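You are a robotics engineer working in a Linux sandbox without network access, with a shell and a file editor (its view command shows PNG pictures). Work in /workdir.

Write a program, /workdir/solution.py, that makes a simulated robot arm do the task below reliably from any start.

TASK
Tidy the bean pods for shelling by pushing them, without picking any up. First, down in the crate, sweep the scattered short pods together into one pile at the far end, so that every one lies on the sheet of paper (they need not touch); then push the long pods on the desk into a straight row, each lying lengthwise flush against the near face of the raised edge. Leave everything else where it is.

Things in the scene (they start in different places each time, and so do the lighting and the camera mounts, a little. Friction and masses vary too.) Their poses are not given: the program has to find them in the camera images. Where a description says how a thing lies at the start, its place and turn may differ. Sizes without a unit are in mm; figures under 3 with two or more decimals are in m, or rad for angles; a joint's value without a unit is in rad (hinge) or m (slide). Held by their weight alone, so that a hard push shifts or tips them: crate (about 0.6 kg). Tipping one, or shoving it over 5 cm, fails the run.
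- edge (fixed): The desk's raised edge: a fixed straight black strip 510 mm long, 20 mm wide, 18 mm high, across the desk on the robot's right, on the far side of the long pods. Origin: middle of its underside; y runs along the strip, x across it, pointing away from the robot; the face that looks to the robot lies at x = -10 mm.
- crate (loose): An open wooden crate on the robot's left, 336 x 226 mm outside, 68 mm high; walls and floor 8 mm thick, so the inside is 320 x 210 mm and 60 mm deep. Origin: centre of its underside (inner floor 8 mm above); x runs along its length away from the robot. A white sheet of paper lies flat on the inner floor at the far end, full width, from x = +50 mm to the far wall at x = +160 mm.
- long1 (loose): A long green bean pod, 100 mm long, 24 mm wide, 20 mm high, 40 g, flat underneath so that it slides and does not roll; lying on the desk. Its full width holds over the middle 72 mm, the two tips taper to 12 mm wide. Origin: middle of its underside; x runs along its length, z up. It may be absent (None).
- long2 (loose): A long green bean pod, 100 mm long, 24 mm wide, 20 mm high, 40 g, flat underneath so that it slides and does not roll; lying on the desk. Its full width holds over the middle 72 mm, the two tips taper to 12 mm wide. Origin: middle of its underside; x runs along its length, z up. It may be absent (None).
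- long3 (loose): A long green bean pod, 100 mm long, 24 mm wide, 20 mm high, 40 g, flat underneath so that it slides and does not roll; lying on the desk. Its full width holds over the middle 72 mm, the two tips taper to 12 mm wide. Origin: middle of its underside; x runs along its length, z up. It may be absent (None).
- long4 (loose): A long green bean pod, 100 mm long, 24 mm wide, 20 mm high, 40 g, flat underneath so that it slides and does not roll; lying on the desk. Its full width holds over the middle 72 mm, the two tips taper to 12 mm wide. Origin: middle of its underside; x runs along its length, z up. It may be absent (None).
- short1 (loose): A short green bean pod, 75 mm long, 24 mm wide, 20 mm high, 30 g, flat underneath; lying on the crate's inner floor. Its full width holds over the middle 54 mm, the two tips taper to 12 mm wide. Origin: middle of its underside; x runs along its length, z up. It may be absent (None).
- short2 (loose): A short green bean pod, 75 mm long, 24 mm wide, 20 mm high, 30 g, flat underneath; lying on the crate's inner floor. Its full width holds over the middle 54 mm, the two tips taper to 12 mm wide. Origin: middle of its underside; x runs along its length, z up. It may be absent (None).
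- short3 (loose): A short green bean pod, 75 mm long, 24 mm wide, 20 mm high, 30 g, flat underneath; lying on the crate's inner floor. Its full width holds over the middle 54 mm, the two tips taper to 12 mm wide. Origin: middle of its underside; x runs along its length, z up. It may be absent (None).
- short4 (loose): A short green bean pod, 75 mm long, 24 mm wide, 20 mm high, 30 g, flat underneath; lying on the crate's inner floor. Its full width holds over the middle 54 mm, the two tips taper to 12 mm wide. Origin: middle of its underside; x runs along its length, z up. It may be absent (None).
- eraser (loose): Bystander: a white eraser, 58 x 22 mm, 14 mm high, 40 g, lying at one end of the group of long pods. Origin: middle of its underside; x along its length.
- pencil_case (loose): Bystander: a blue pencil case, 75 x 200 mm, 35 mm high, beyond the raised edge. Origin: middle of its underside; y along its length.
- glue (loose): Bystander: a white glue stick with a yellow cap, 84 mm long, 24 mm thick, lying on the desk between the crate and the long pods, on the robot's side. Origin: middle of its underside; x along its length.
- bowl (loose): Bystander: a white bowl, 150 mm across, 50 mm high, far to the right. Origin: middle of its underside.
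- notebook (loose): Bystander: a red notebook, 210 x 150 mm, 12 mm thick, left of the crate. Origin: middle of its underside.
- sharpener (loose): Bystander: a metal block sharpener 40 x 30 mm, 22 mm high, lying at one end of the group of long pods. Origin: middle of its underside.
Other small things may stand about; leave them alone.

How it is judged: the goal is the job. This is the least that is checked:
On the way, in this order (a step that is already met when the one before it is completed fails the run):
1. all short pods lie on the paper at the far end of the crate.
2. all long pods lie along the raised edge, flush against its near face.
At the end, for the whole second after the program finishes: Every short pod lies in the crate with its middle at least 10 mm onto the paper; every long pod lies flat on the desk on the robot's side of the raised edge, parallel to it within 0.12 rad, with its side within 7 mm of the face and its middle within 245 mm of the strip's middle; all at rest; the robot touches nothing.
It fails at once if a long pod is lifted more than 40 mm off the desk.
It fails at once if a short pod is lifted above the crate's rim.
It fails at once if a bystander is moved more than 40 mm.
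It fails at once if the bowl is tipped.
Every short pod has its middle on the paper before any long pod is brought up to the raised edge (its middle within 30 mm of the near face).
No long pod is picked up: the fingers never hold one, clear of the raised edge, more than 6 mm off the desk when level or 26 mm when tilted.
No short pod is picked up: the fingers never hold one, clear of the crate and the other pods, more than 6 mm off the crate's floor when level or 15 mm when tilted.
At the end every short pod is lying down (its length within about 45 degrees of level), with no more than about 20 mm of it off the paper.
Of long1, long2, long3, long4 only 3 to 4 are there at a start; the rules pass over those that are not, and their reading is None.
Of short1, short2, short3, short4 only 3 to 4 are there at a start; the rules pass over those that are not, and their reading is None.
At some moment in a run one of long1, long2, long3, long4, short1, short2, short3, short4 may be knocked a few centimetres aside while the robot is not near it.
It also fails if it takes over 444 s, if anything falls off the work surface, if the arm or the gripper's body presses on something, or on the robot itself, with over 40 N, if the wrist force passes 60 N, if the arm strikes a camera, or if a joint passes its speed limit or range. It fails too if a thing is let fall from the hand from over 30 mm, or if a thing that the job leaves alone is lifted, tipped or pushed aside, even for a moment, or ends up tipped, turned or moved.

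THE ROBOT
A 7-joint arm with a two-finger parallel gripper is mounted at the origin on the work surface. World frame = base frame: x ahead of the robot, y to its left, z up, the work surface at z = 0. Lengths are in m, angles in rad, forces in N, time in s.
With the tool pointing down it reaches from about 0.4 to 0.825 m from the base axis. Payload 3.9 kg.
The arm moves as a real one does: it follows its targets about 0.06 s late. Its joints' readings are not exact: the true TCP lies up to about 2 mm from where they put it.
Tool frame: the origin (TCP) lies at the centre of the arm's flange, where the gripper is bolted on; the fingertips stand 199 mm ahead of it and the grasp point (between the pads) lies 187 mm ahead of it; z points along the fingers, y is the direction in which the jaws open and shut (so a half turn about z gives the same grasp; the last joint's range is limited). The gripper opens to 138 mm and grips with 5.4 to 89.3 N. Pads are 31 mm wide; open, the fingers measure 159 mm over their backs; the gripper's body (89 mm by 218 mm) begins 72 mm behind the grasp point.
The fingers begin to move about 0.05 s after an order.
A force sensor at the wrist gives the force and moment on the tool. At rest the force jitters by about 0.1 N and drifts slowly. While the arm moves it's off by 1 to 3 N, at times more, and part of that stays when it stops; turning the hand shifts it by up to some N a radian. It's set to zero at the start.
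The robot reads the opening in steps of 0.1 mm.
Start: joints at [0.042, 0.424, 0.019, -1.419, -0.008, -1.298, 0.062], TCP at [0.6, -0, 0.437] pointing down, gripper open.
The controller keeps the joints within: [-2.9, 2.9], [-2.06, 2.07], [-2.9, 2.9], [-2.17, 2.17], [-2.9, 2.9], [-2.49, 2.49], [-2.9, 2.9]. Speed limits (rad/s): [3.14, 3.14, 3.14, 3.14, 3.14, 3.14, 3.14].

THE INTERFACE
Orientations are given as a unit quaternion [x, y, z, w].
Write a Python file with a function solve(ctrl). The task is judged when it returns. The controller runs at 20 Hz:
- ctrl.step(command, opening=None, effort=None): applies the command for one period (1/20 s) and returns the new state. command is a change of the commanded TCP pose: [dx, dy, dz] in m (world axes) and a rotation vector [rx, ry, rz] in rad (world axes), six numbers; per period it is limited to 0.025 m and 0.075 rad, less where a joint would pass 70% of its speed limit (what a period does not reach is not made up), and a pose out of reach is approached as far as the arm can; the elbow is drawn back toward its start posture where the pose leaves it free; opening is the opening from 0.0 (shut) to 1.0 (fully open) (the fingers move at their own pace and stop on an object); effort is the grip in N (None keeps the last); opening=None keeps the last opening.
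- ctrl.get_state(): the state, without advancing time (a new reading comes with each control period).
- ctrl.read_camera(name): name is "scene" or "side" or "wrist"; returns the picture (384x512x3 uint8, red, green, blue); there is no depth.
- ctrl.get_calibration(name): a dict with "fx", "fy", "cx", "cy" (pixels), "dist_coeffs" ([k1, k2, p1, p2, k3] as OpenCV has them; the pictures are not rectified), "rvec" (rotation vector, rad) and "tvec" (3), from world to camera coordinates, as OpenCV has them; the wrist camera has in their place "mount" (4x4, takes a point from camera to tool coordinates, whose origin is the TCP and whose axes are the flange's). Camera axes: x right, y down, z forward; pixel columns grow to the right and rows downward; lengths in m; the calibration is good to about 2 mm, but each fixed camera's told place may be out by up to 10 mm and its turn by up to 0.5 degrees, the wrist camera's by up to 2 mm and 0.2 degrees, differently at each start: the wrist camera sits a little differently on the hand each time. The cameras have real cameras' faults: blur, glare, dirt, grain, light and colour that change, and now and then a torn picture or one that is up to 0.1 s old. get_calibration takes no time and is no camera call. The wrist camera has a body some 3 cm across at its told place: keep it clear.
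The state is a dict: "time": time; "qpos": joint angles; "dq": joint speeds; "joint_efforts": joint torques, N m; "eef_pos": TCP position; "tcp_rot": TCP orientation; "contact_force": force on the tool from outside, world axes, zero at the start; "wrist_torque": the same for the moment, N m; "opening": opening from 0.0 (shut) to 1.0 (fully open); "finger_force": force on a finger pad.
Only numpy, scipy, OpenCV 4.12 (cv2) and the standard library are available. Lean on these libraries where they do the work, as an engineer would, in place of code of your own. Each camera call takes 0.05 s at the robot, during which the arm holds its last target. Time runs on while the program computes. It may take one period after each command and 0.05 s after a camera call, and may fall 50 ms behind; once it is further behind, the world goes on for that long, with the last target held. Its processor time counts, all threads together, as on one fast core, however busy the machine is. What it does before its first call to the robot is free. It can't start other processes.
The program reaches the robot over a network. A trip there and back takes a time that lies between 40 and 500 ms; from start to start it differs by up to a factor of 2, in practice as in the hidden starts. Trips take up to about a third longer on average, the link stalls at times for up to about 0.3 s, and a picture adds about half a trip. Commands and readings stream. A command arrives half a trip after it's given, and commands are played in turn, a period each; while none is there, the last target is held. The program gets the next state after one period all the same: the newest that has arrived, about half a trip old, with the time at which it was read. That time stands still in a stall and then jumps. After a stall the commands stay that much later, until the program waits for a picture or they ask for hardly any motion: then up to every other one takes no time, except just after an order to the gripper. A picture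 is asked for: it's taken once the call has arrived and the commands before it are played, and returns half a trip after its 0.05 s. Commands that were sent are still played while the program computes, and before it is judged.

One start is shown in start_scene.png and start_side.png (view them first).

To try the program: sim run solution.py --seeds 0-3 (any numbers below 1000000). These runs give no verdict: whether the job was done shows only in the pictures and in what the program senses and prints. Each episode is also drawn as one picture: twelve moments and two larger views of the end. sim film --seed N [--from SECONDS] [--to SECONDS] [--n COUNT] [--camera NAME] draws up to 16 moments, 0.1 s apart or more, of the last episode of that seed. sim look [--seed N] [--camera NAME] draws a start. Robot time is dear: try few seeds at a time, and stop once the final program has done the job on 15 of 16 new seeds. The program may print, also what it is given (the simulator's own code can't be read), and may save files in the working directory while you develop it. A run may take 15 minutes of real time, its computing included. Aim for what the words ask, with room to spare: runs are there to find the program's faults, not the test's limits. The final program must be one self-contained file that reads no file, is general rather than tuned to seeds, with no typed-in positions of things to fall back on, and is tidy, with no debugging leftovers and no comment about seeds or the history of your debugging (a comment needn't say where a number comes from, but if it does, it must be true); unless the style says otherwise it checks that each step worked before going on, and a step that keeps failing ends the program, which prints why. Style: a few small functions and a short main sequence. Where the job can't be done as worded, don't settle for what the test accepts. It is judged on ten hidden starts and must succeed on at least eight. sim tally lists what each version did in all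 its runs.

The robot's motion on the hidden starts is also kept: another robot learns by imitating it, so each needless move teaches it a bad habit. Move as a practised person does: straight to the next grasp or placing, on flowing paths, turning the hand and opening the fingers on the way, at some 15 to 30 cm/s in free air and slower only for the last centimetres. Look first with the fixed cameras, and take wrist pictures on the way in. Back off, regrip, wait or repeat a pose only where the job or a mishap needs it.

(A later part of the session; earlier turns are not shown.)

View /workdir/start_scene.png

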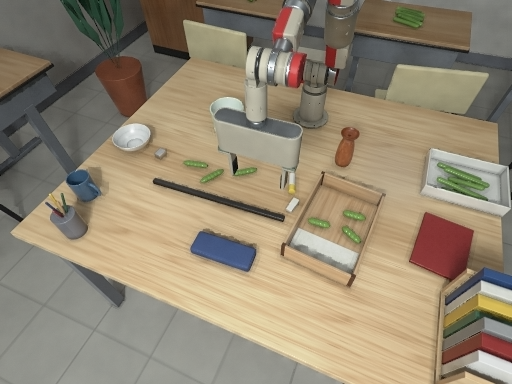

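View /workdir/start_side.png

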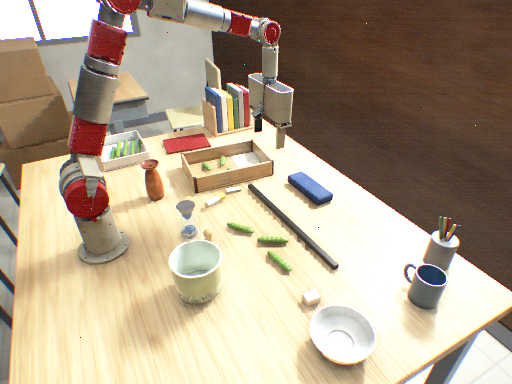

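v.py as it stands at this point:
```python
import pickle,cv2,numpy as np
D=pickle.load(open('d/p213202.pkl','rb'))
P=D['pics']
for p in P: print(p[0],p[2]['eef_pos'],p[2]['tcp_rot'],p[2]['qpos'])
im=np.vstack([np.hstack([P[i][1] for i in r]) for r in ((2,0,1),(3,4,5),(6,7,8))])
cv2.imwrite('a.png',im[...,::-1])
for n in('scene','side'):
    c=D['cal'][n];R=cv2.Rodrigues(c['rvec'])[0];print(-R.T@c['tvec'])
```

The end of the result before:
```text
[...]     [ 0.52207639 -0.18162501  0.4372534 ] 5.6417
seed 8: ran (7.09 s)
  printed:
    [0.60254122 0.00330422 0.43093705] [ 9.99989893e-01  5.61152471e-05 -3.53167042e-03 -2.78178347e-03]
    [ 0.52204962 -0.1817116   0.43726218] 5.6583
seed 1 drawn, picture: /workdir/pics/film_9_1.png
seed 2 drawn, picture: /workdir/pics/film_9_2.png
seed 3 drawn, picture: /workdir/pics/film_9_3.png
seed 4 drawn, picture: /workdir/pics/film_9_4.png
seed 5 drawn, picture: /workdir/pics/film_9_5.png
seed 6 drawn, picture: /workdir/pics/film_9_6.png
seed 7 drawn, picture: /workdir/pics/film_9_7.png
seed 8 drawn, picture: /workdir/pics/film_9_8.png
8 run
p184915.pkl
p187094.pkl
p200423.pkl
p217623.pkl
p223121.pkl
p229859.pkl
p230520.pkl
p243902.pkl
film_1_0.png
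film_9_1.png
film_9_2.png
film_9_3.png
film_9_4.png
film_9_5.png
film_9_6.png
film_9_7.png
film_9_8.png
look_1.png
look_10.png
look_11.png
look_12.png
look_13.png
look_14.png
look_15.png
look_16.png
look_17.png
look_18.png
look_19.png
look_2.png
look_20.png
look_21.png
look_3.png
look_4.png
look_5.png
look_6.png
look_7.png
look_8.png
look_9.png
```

```bash
cd /workdir; cat > v.py <<'E'
import pickle,cv2,numpy as np,glob
from scipy.spatial.transform import Rotation as Rot
def cam(c,s):
    K=np.array([[c['fx'],0,c['cx']],[0,c['fy'],c['cy']],[0,0,1]])
    if 'mount' in c:
        T=np.eye(4);T[:3,:3]=Rot.from_quat(s['tcp_rot']).as_matrix();T[:3,3]=s['eef_pos']
        T=np.linalg.inv(T@c['mount']);return K,c['dist_coeffs'],cv2.Rodrigues(T[:3,:3])[0],T[:3,3].copy()
    return K,c['dist_coeffs'],c['rvec'],c['tvec']
def top(im,c,s,z=.01,res=.0015,X=(.85,.2),Y=(.55,-.6)):
    K,d,r,t=cam(c,s)
    x,y=np.meshgrid(np.arange(X[0],X[1],-res),np.arange(Y[0],Y[1],-res),indexing='ij')
    p=np.stack([x,y,0*x+z],-1).reshape(-1,3)
    uv=cv2.projectPoints(p,r,t,K,d)[0].reshape(x.shape+(2,)).astype('f4')
    o=cv2.remap(im,uv,None,cv2.INTER_CUBIC)
    for xx in np.arange(.2,.9,.1):
        for yy in np.arange(-.6,.6,.1): cv2.circle(o,(int((Y[0]-yy)/res),int((X[0]-xx)/res)),2,(255,0,255) if abs(yy)<.01 or abs(xx-.5)<.01 else (0,0,255),-1)
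    return o
if __name__=='__main__':
    F=sorted(glob.glob('d/p*.pkl'));o=[];w=[]
    for f in F:
        D=pickle.load(open(f,'rb'));n,im,s=D['pics'][4];o.append(top(im,D['cal'][n],s))
        w.append(np.hstack([D['pics'][i][1] for i in (3,5)]))
    cv2.imwrite('a.png',np.vstack([np.hstack(o[i:i+2]) for i in range(0,8,2)])[...,::-1])
    cv2.imwrite('b.png',np.vstack([np.hstack(w[i:i+2]) for i in range(0,8,2)])[...,::-1])
    L=[cv2.resize(cv2.imread(f'pics/look_{i}.png')[90:310,90:420],None,fx=1.5,fy=1.5,interpolation=cv2.INTER_CUBIC) for i in range(6,22)]
    cv2.imwrite('c.png',np.vstack([np.hstack(L[i:i+4]) for i in range(0,16,4)]))
E
python3 v.py
```

View /workdir/a.png

View /workdir/b.png

View /workdir/c.png

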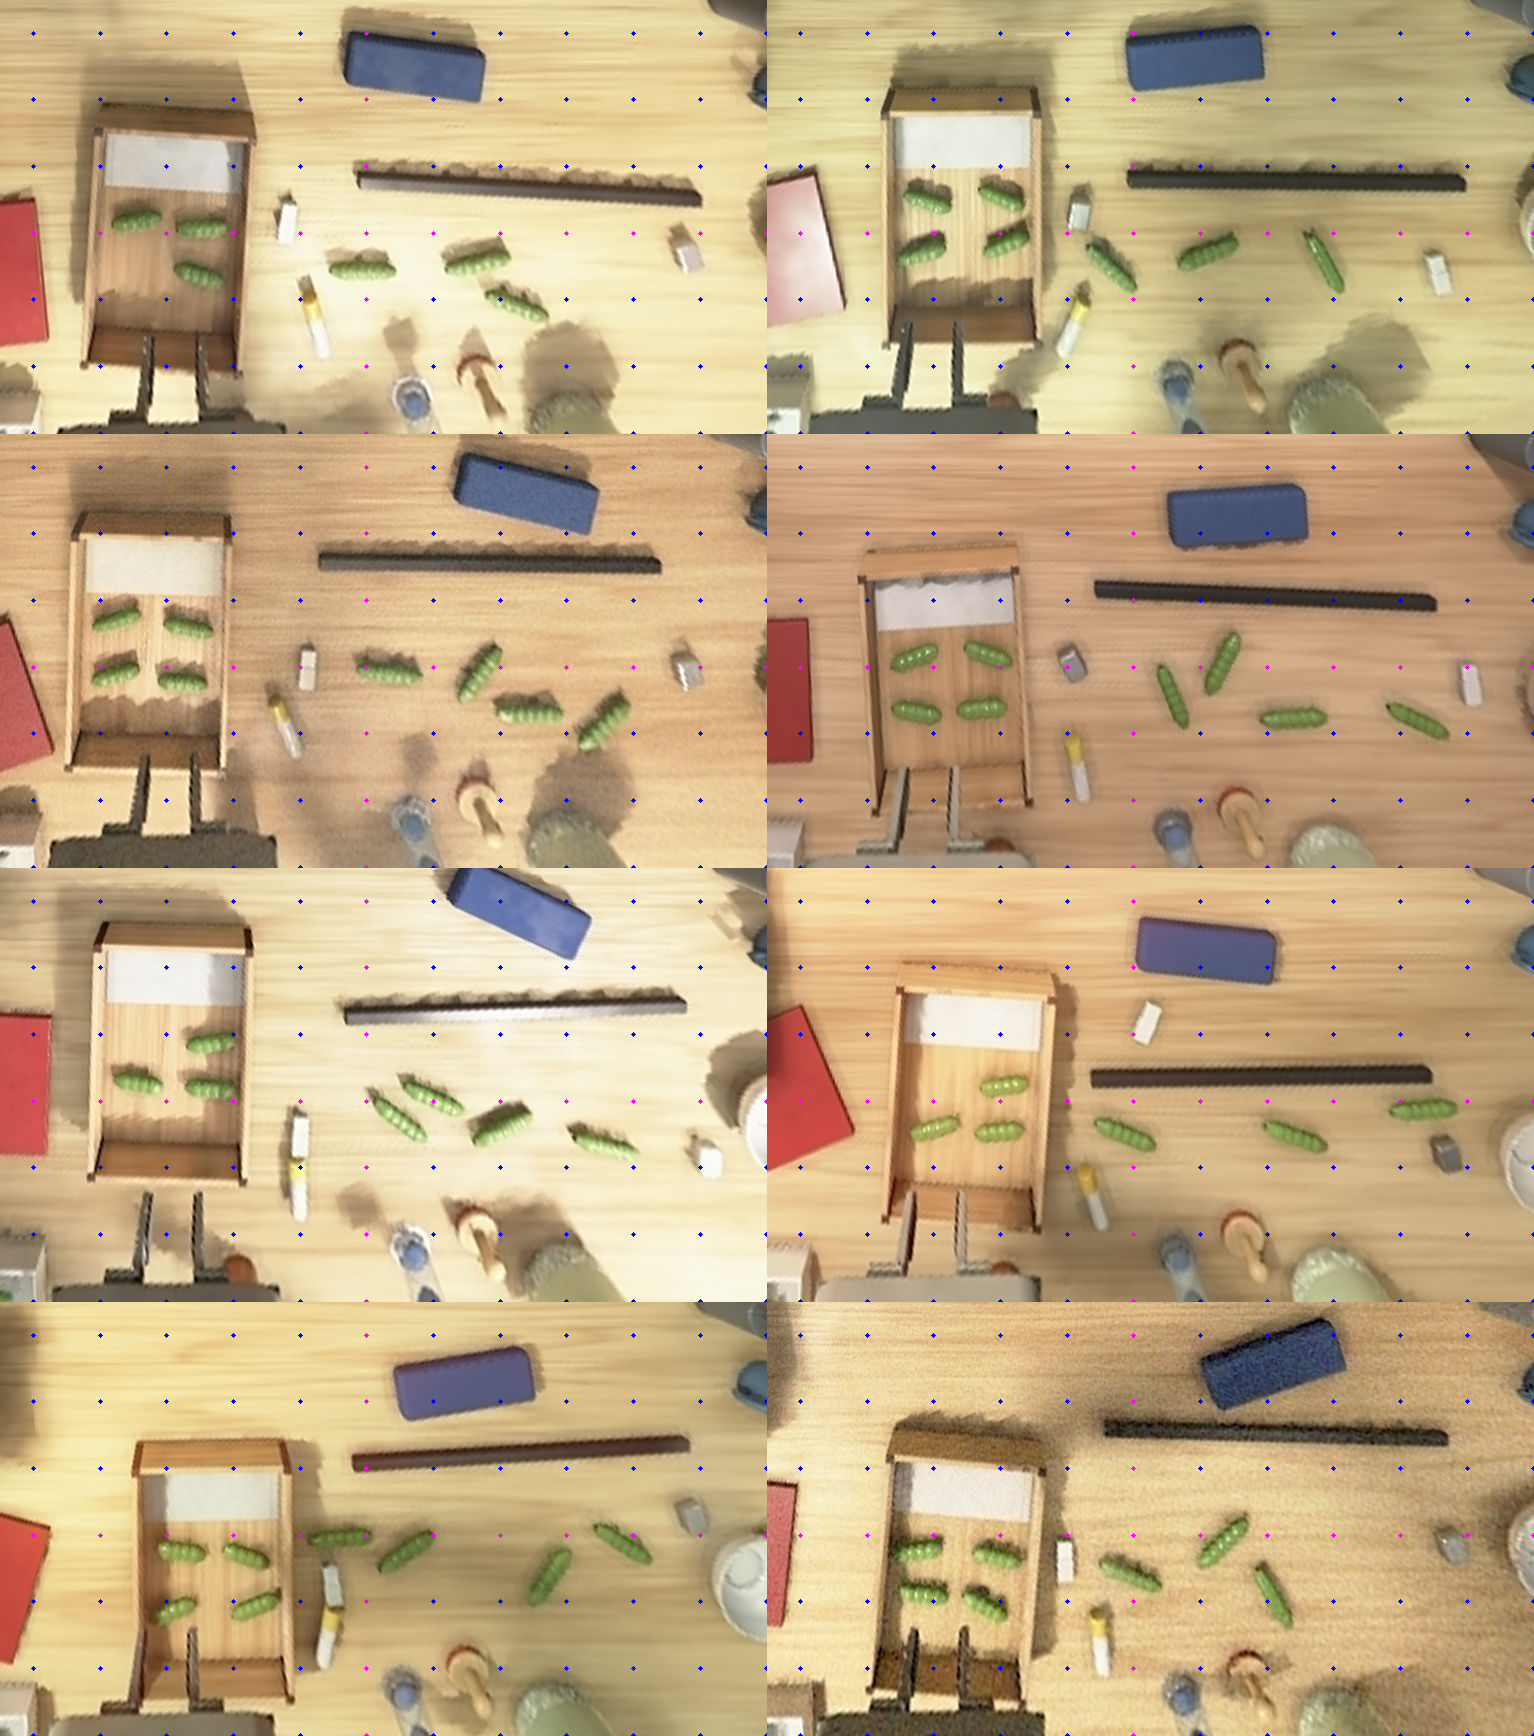

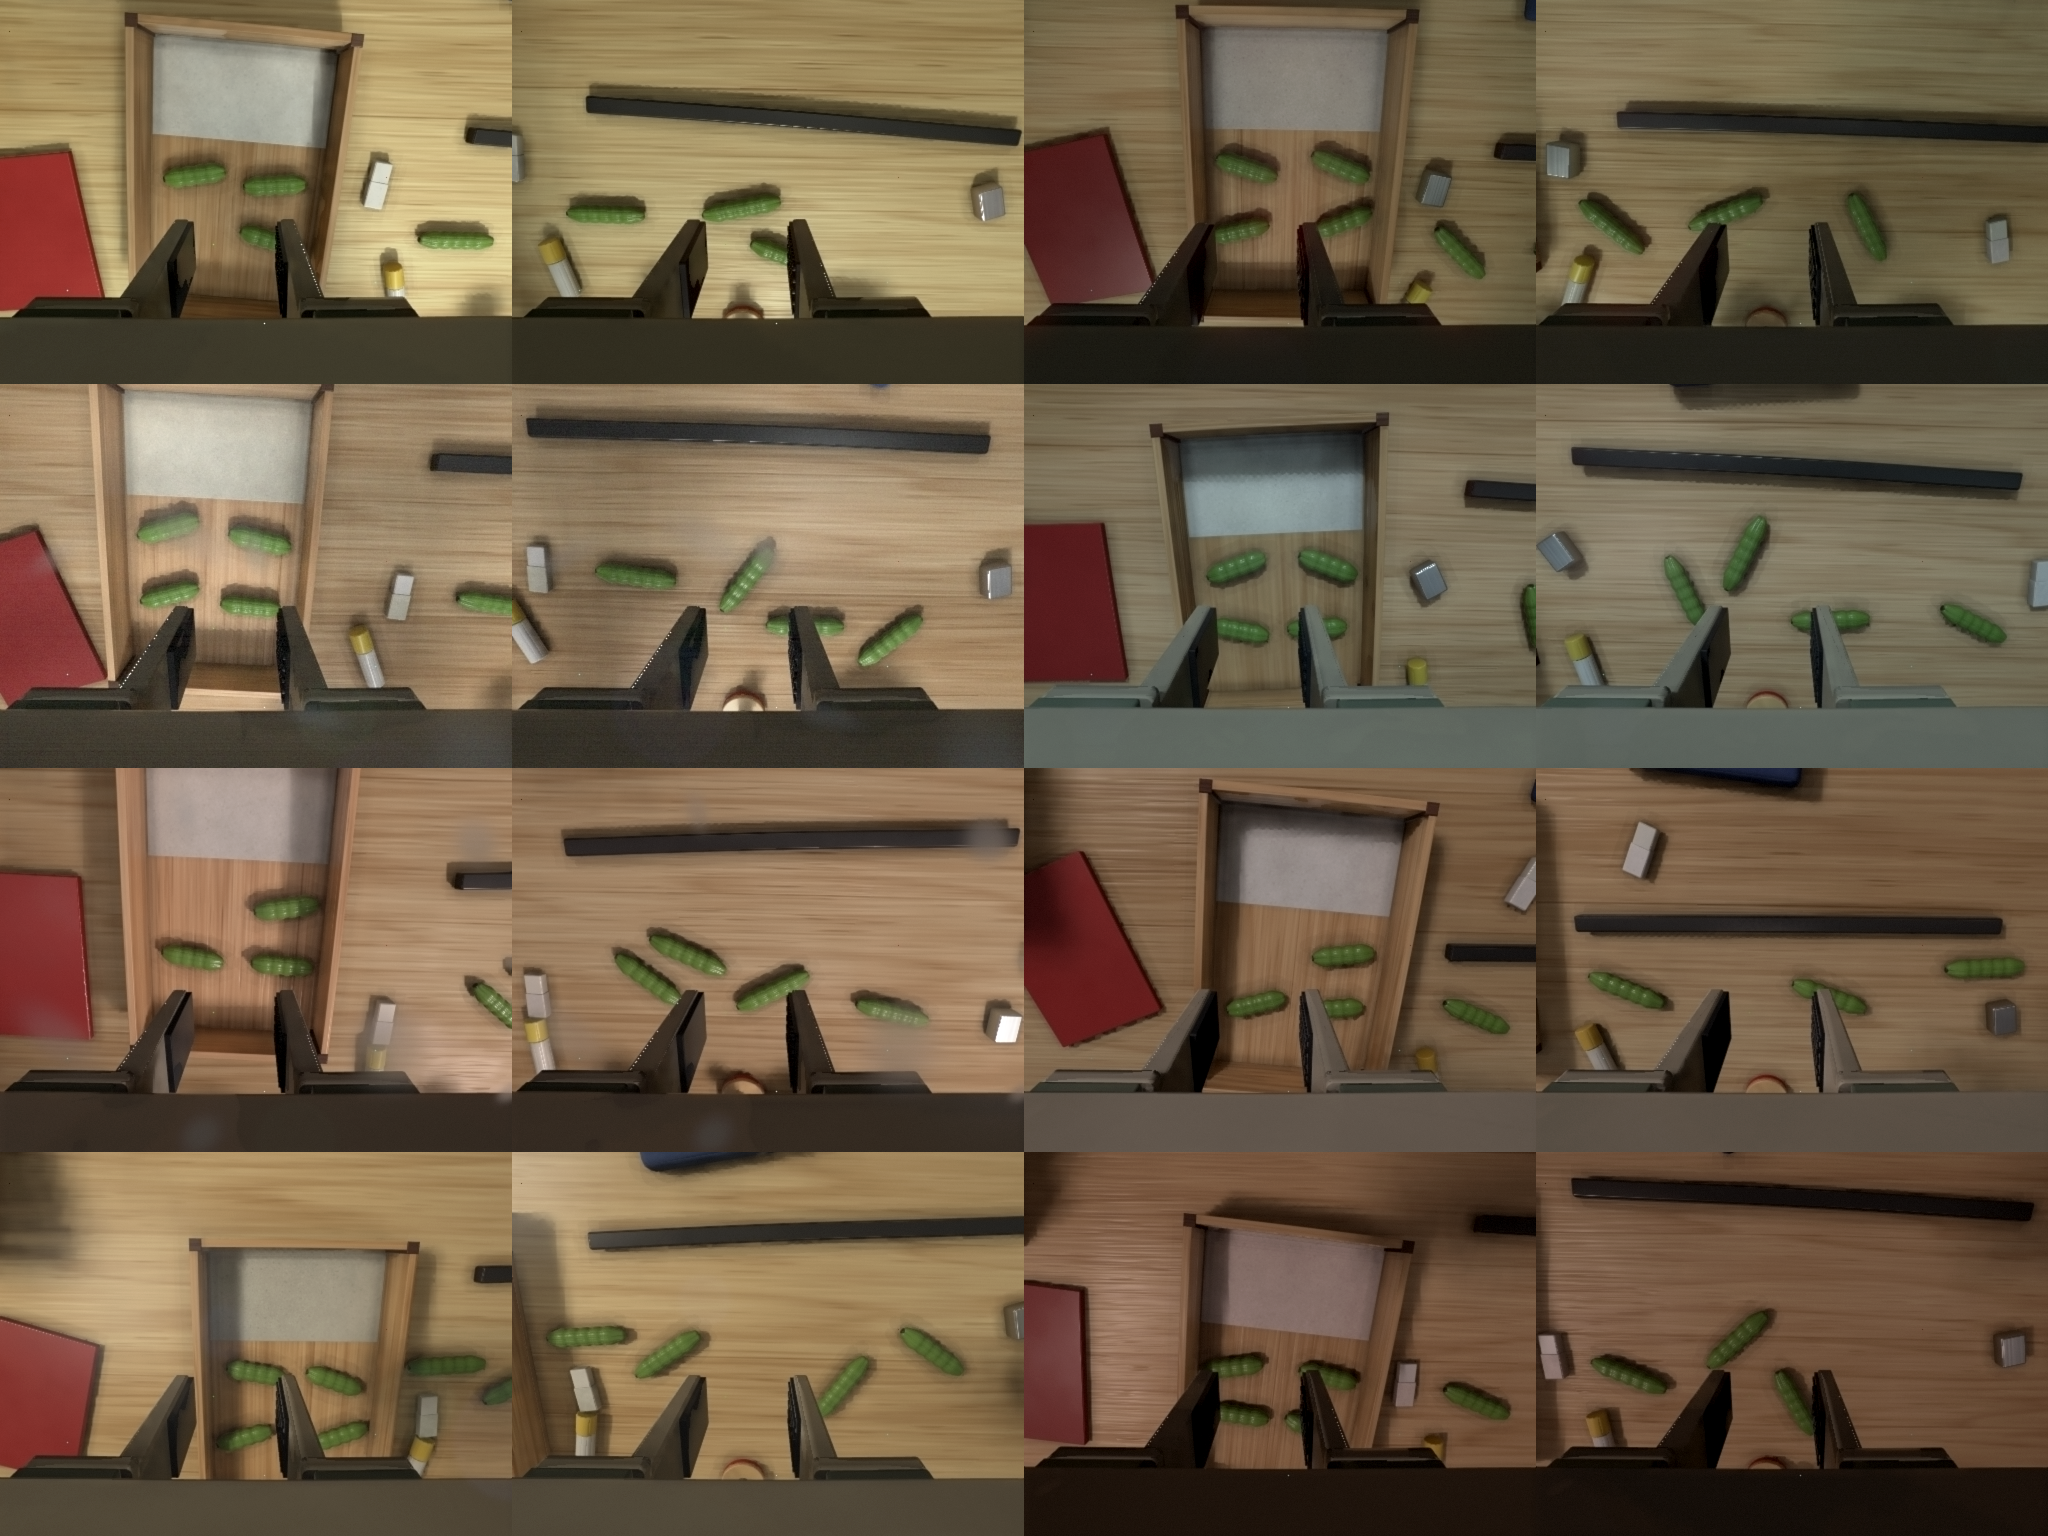

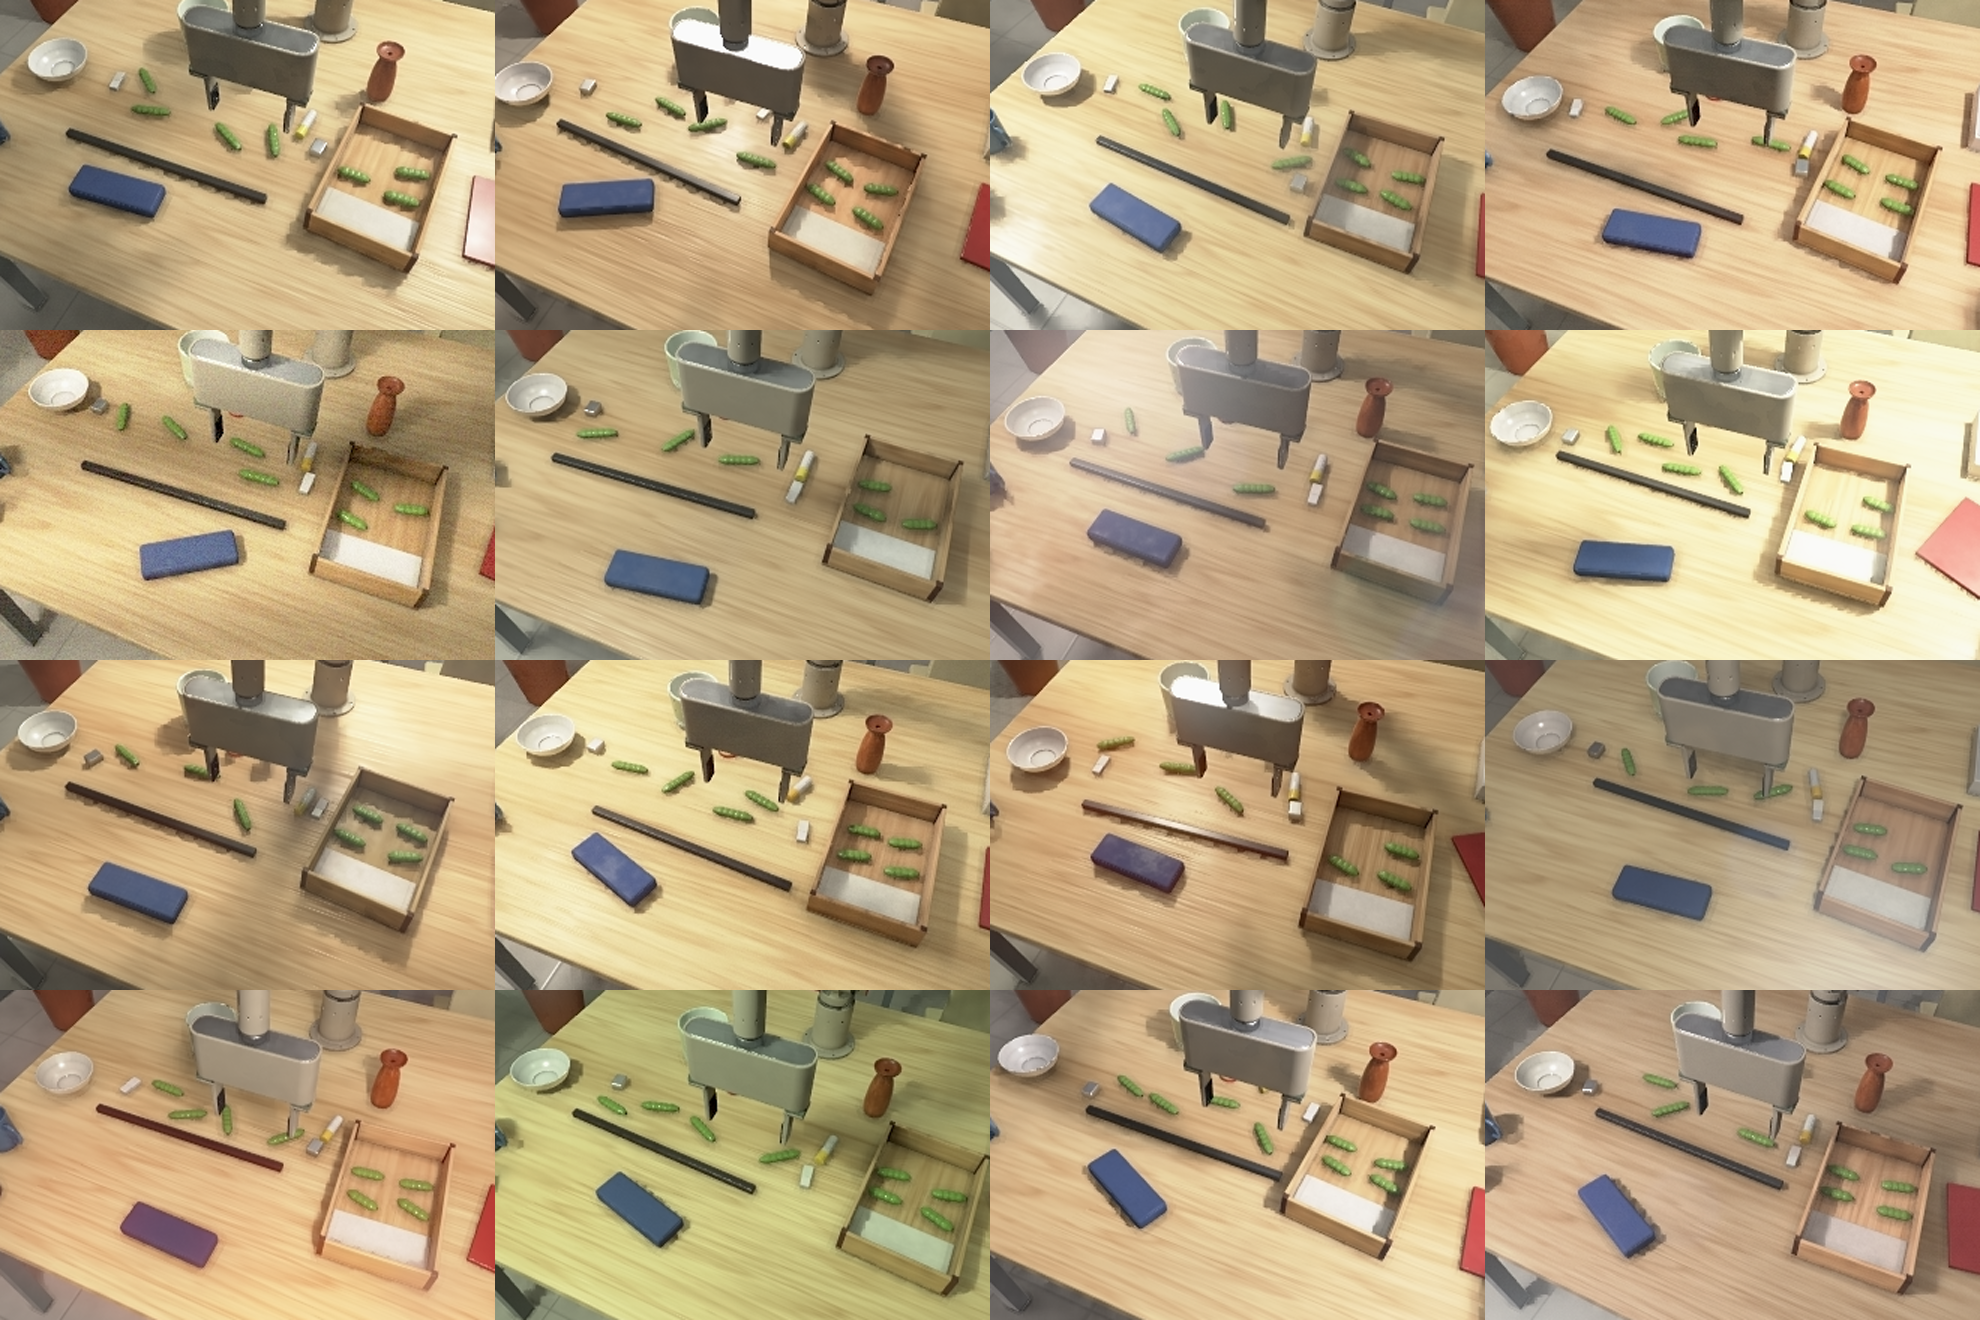

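```bash
cd /workdir; cat > v2.py <<'E'
import pickle,cv2,numpy as np,glob,sys
F=sorted(glob.glob('d/p*.pkl'))
rows=[]
for f in F:
    D=pickle.load(open(f,'rb'));r=[]
    for i in (5,4):
        im=D['pics'][i][1]
        if i==4: im=cv2.resize(im[110:310,110:410],(450,300),interpolation=cv2.INTER_CUBIC)
        else: im=im[:300]
        L=np.log(cv2.GaussianBlur(im.astype('f4'),(0,0),1.)+6)
        g=L[...,1]-L[...,0]; b=L[...,2]-.5*(L[...,1]+L[...,0])
        g-=np.median(g);b-=np.median(b)
        r+=[cv2.applyColorMap(np.clip(128+v*256,0,255).astype('u1'),cv2.COLORMAP_TURBO) for v in(g,b)]
    rows.append(np.hstack(r))
cv2.imwrite('a.png',np.vstack(rows[:4]));cv2.imwrite('b.png',np.vstack(rows[4:]))
E
python3 v2.py
```

View /workdir/a.png

View /workdir/b.png

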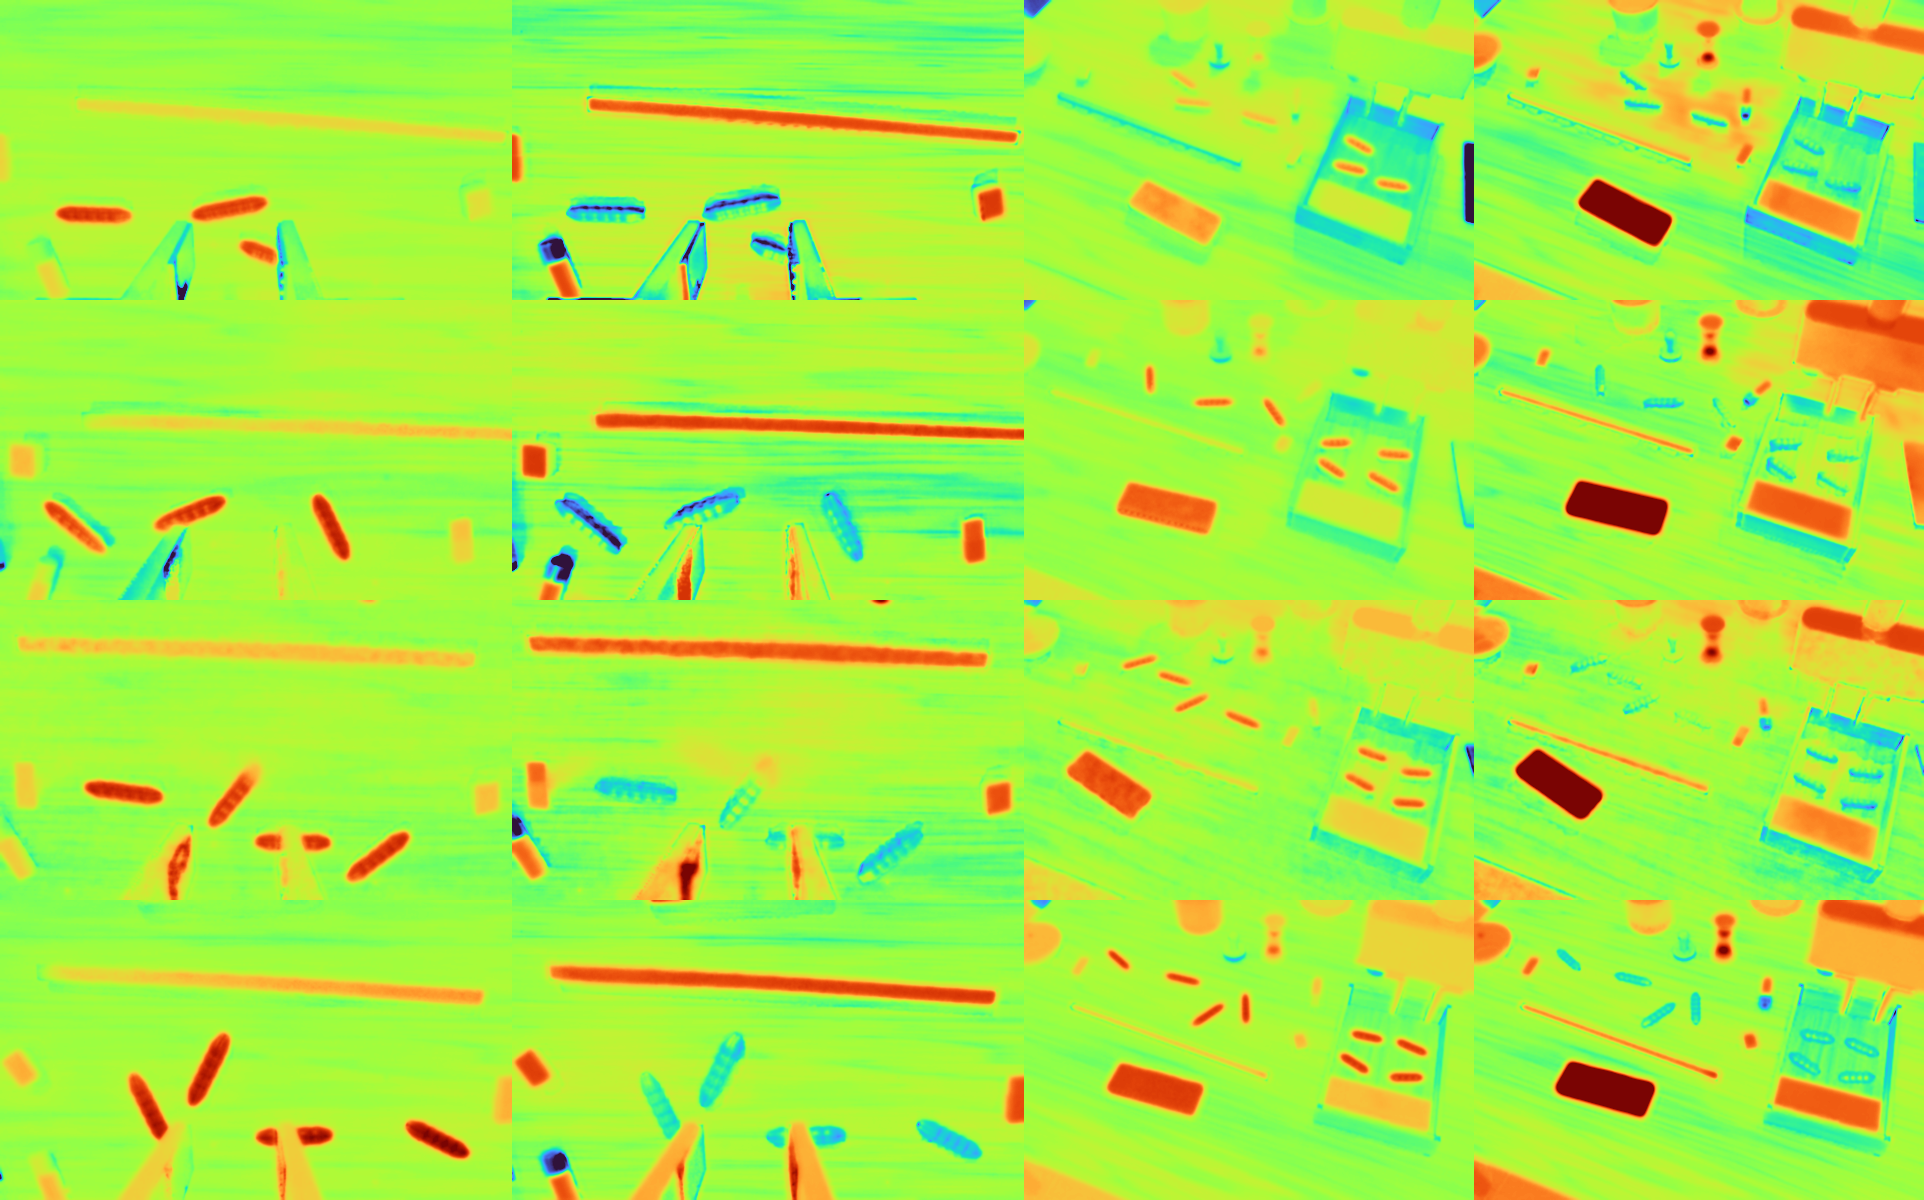

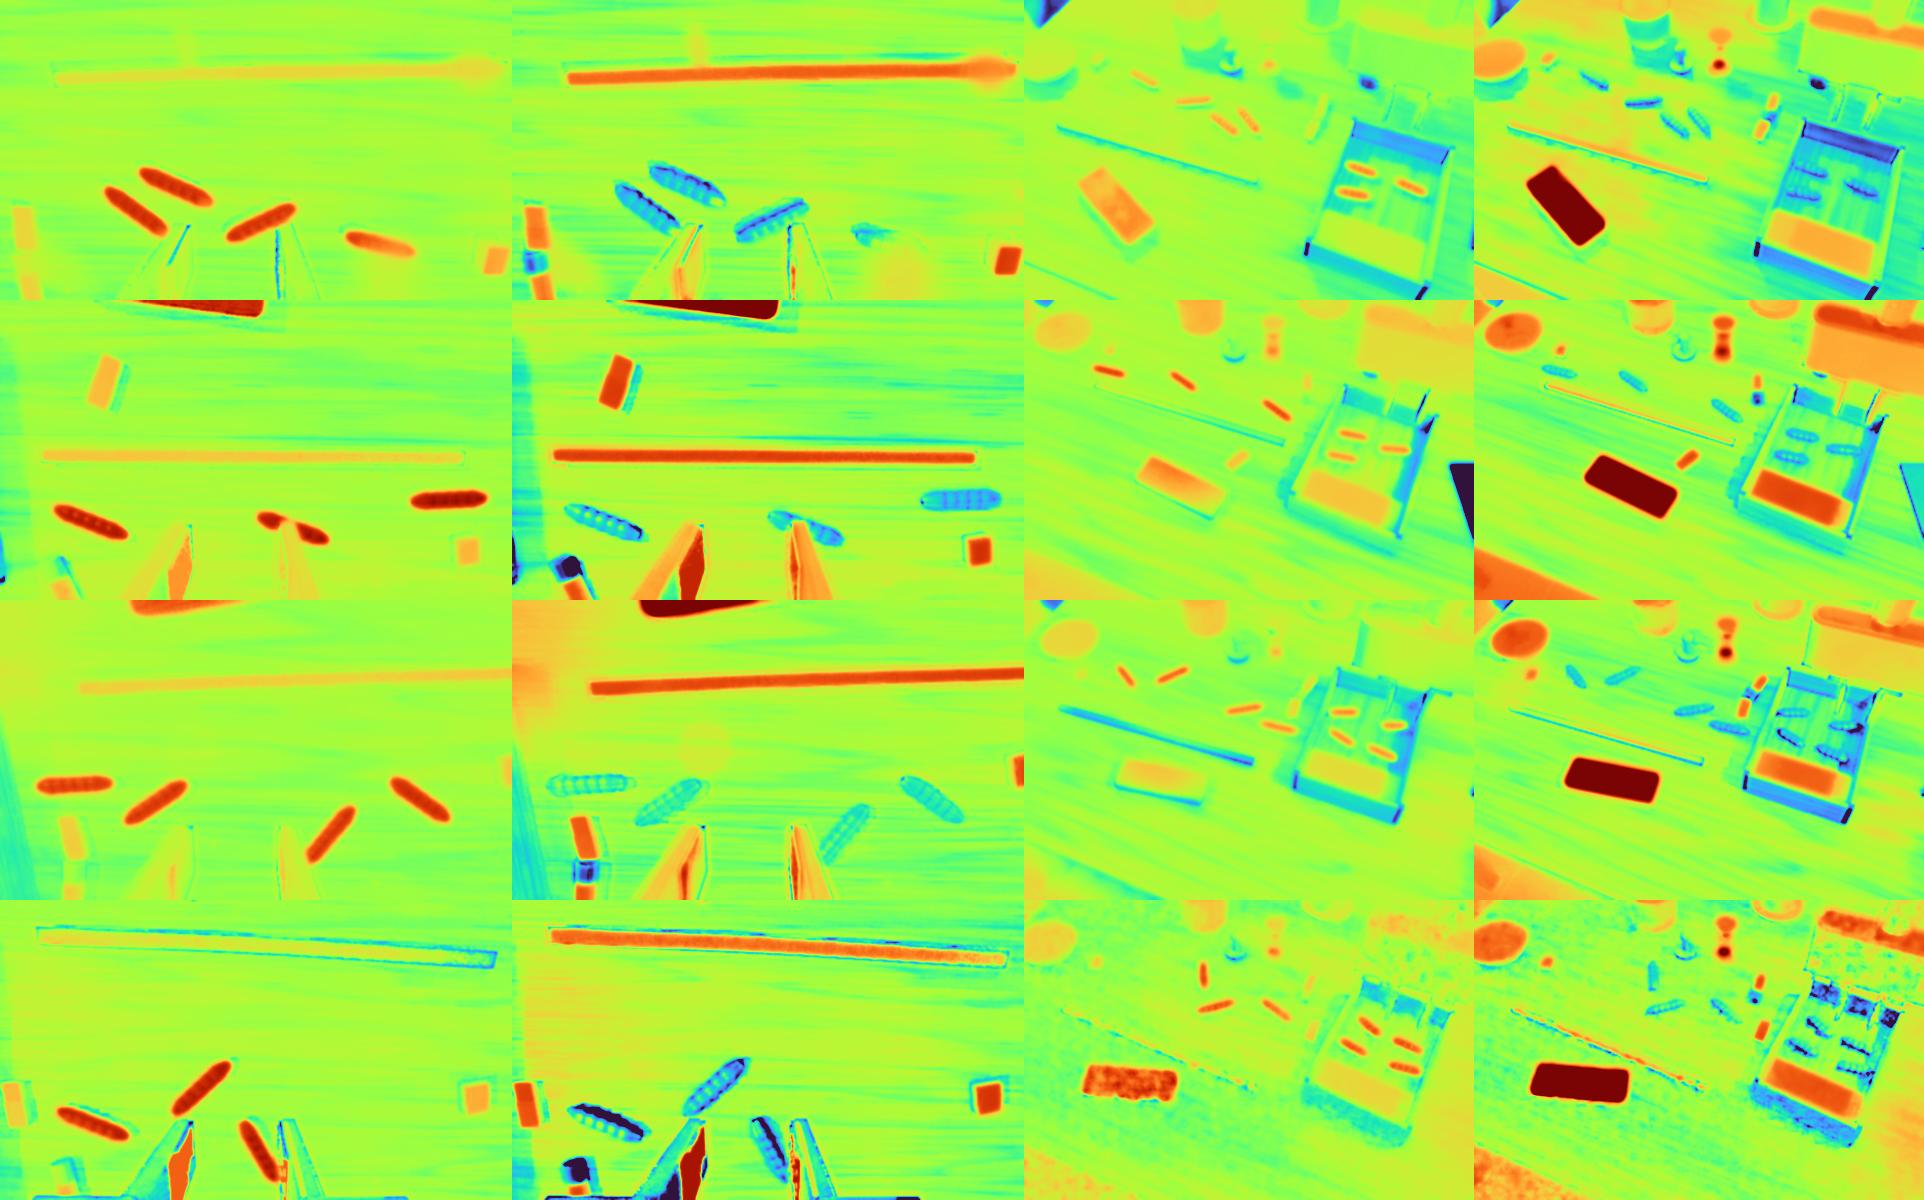

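```bash
cd /workdir; cat > probe2.py <<'E'
import numpy as np, pickle, os
def solve(ctrl):
    D={'cal':{n:ctrl.get_calibration(n) for n in('scene','side','wrist')},'pics':[],'log':[]}
    P=np.array([.6,0,.4372,0.])
    def pic(n):
        im=ctrl.read_camera(n);s=ctrl.get_state();D['pics'].append((n,im,s));return s
    def go(p,n,o=None):
        d=np.array(p)-P
        for i in range(n):
            w=(1-np.cos(2*np.pi*(i+.5)/n))/n
            s=ctrl.step([*(d[:3]*w),0,0,d[3]*w],opening=o);D['log'].append(s)
        P[:]=p
        for i in range(2):D['log'].append(ctrl.step([0]*6))
        s=pic('wrist');print(np.round(p,4),np.round(s['eef_pos'],4),np.round(s['contact_force'],1),np.round(s['qpos'],2),s['opening'])
        return s
    go([.55,-.03,.26,0],24,.35)
    go([.40,-.0,.26,0],20)
    go([.35,-.0,.26,0],12)
    go([.54,-.1,.26,1.],24,0.)
    go([.54,-.1,.26,0.],20,.35)
    go([.54,-.1,.205,0.],14)
    x=.54
    while x<.6:
        x+=.002;s=go([x,-.1,.205,0],3)
        if abs(s['contact_force'][0])>18:break
    go([.54,-.1,.205,0.],8)
    z=.205
    while z>.19:
        z-=.0015;s=go([.54,-.1,z,0],3)
        if abs(s['contact_force'][2])>10:break
    go([.54,-.1,.25,0.],10)
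    pickle.dump(D,open('d/k.pkl','wb'))
E
sim run probe2.py --seeds 1
```

```text
seed 1: ran (18.54 s)
  peaks (forces smoothed over 0.04 s; joint_speed as a share of its limit): {'wrist_N': 26.65, 'joint_speed': 0.66}
  printed:
    [ 0.55 -0.03  0.26  0.  ] [ 0.5503 -0.0312  0.2607] [ 0.4 -0.  -0.3] [ 0.02  0.51 -0.02 -1.78  0.01 -0.85 -0.01] 0.34965838057857246
    [ 0.4  -0.    0.26  0.  ] [0.4001 0.0009 0.2596] [ 0.2  0.  -0.5] [ 0.18  0.3  -0.12 -2.15  0.05 -0.7   0.03] 0.34965838057857246
    [ 0.35 -0.    0.26  0.  ] [ 3.498e-01 -2.000e-04  2.608e-01] [ 0.2  0.2 -0.6] [ 0.67  0.38 -0.7  -2.17  0.38 -0.71 -0.29] 0.34965838057857246
    [ 0.54 -0.1   0.26  1.  ] [ 0.5389 -0.1009  0.2569] [ 0.3  0.8 -0.4] [ 0.06  0.57 -0.26 -1.74  0.18 -0.87 -1.26] 0.0029219363279546443
    [ 0.54 -0.1   0.26  0.  ] [ 0.5417 -0.0984  0.2622] [0.1 0.4 0.1] [ 0.14  0.59 -0.38 -1.71  0.27 -0.89 -0.43] 0.34965838057857246
    [ 0.54  -0.1    0.205  0.   ] [ 0.54   -0.101   0.2035] [ 0.3 -0.  -0.3] [ 0.06  0.65 -0.27 -1.77  0.24 -0.76 -0.41] 0.34965838057857246
    [ 0.542 -0.1    0.205  0.   ] [ 0.5415 -0.0999  0.2039] [ 0.3 -0.  -0.4] [ 0.05  0.64 -0.25 -1.77  0.22 -0.76 -0.39] 0.34965838057857246
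    [ 0.544 -0.1    0.205  0.   ] [ 0.5424 -0.1001  0.2042] [ 0.1  0.  -0.5] [ 0.04  0.64 -0.23 -1.77  0.2  -0.76 -0.38] 0.34965838057857246
    [ 0.546 -0.1    0.205  0.   ] [ 0.5444 -0.1     0.2049] [-5.9  1.5  3. ] [ 0.03  0.64 -0.22 -1.76  0.19 -0.77 -0.37] 0.34965838057857246
    [ 0.548 -0.1    0.205  0.   ] [ 0.5451 -0.1     0.2049] [-10.4   2.7   7.5] [ 0.02  0.64 -0.2  -1.76  0.18 -0.77 -0.35] 0.34965838057857246
    [ 0.55  -0.1    0.205  0.   ] [ 0.5458 -0.1001  0.2049] [-13.9   3.5  11.5] [ 0.01  0.64 -0.19 -1.76  0.16 -0.77 -0.34] 0.34965838057857246
    [ 0.552 -0.1    0.205  0.   ] [ 0.5466 -0.1002  0.2049] [-16.6   4.1  14.4] [-0.    0.63 -0.18 -1.76  0.15 -0.78 -0.33] 0.34965838057857246
    [ 0.554 -0.1    0.205  0.   ] [ 0.5474 -0.1003  0.205 ] [-19.3   4.6  17.6] [-0.01  0.63 -0.16 -1.76  0.14 -0.78 -0.32] 0.34965838057857246
    [ 0.54  -0.1    0.205  0.   ] [ 0.5417 -0.0997  0.2058] [-1.2  0.5 -2.1] [-0.02  0.61 -0.15 -1.79  0.13 -0.74 -0.32] 0.34965838057857246
    [ 0.54   -0.1     0.2035  0.    ] [ 0.5404 -0.1001  0.2043] [ 0.5  0.1 -0.6] [-0.03  0.61 -0.14 -1.8   0.12 -0.74 -0.31] 0.34965838057857246
    [ 0.54  -0.1    0.202  0.   ] [ 0.54   -0.1     0.2029] [ 0.5  0.1 -0.5] [-0.03  0.61 -0.13 -1.8   0.11 -0.73 -0.3 ] 0.34965838057857246
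    [ 0.54   -0.1     0.2005  0.    ] [ 0.5403 -0.1001  0.2016] [ 0.5 -0.1 -0.2] [-0.04  0.61 -0.12 -1.8   0.11 -0.73 -0.3 ] 0.34965838057857246
    [ 0.54  -0.1    0.199  0.   ] [ 0.5406 -0.1     0.1997] [0.5 0.2 7. ] [-0.04  0.62 -0.11 -1.8   0.1  -0.73 -0.29] 0.34965838057857246
    [ 0.54   -0.1     0.1975  0.    ] [ 0.5409 -0.0999  0.1996] [-0.2  0.2 15.1] [-0.05  0.62 -0.11 -1.8   0.09 -0.73 -0.29] 0.34965838057857246
    [ 0.54 -0.1   0.25  0.  ] [ 0.5391 -0.0996  0.2477] [ 0.6  0.4 -0.5] [-0.05  0.54 -0.1  -1.78  0.07 -0.83 -0.27] 0.34965838057857246
seed 1 drawn, picture: /workdir/pics/film_10_1.png
1 run
```

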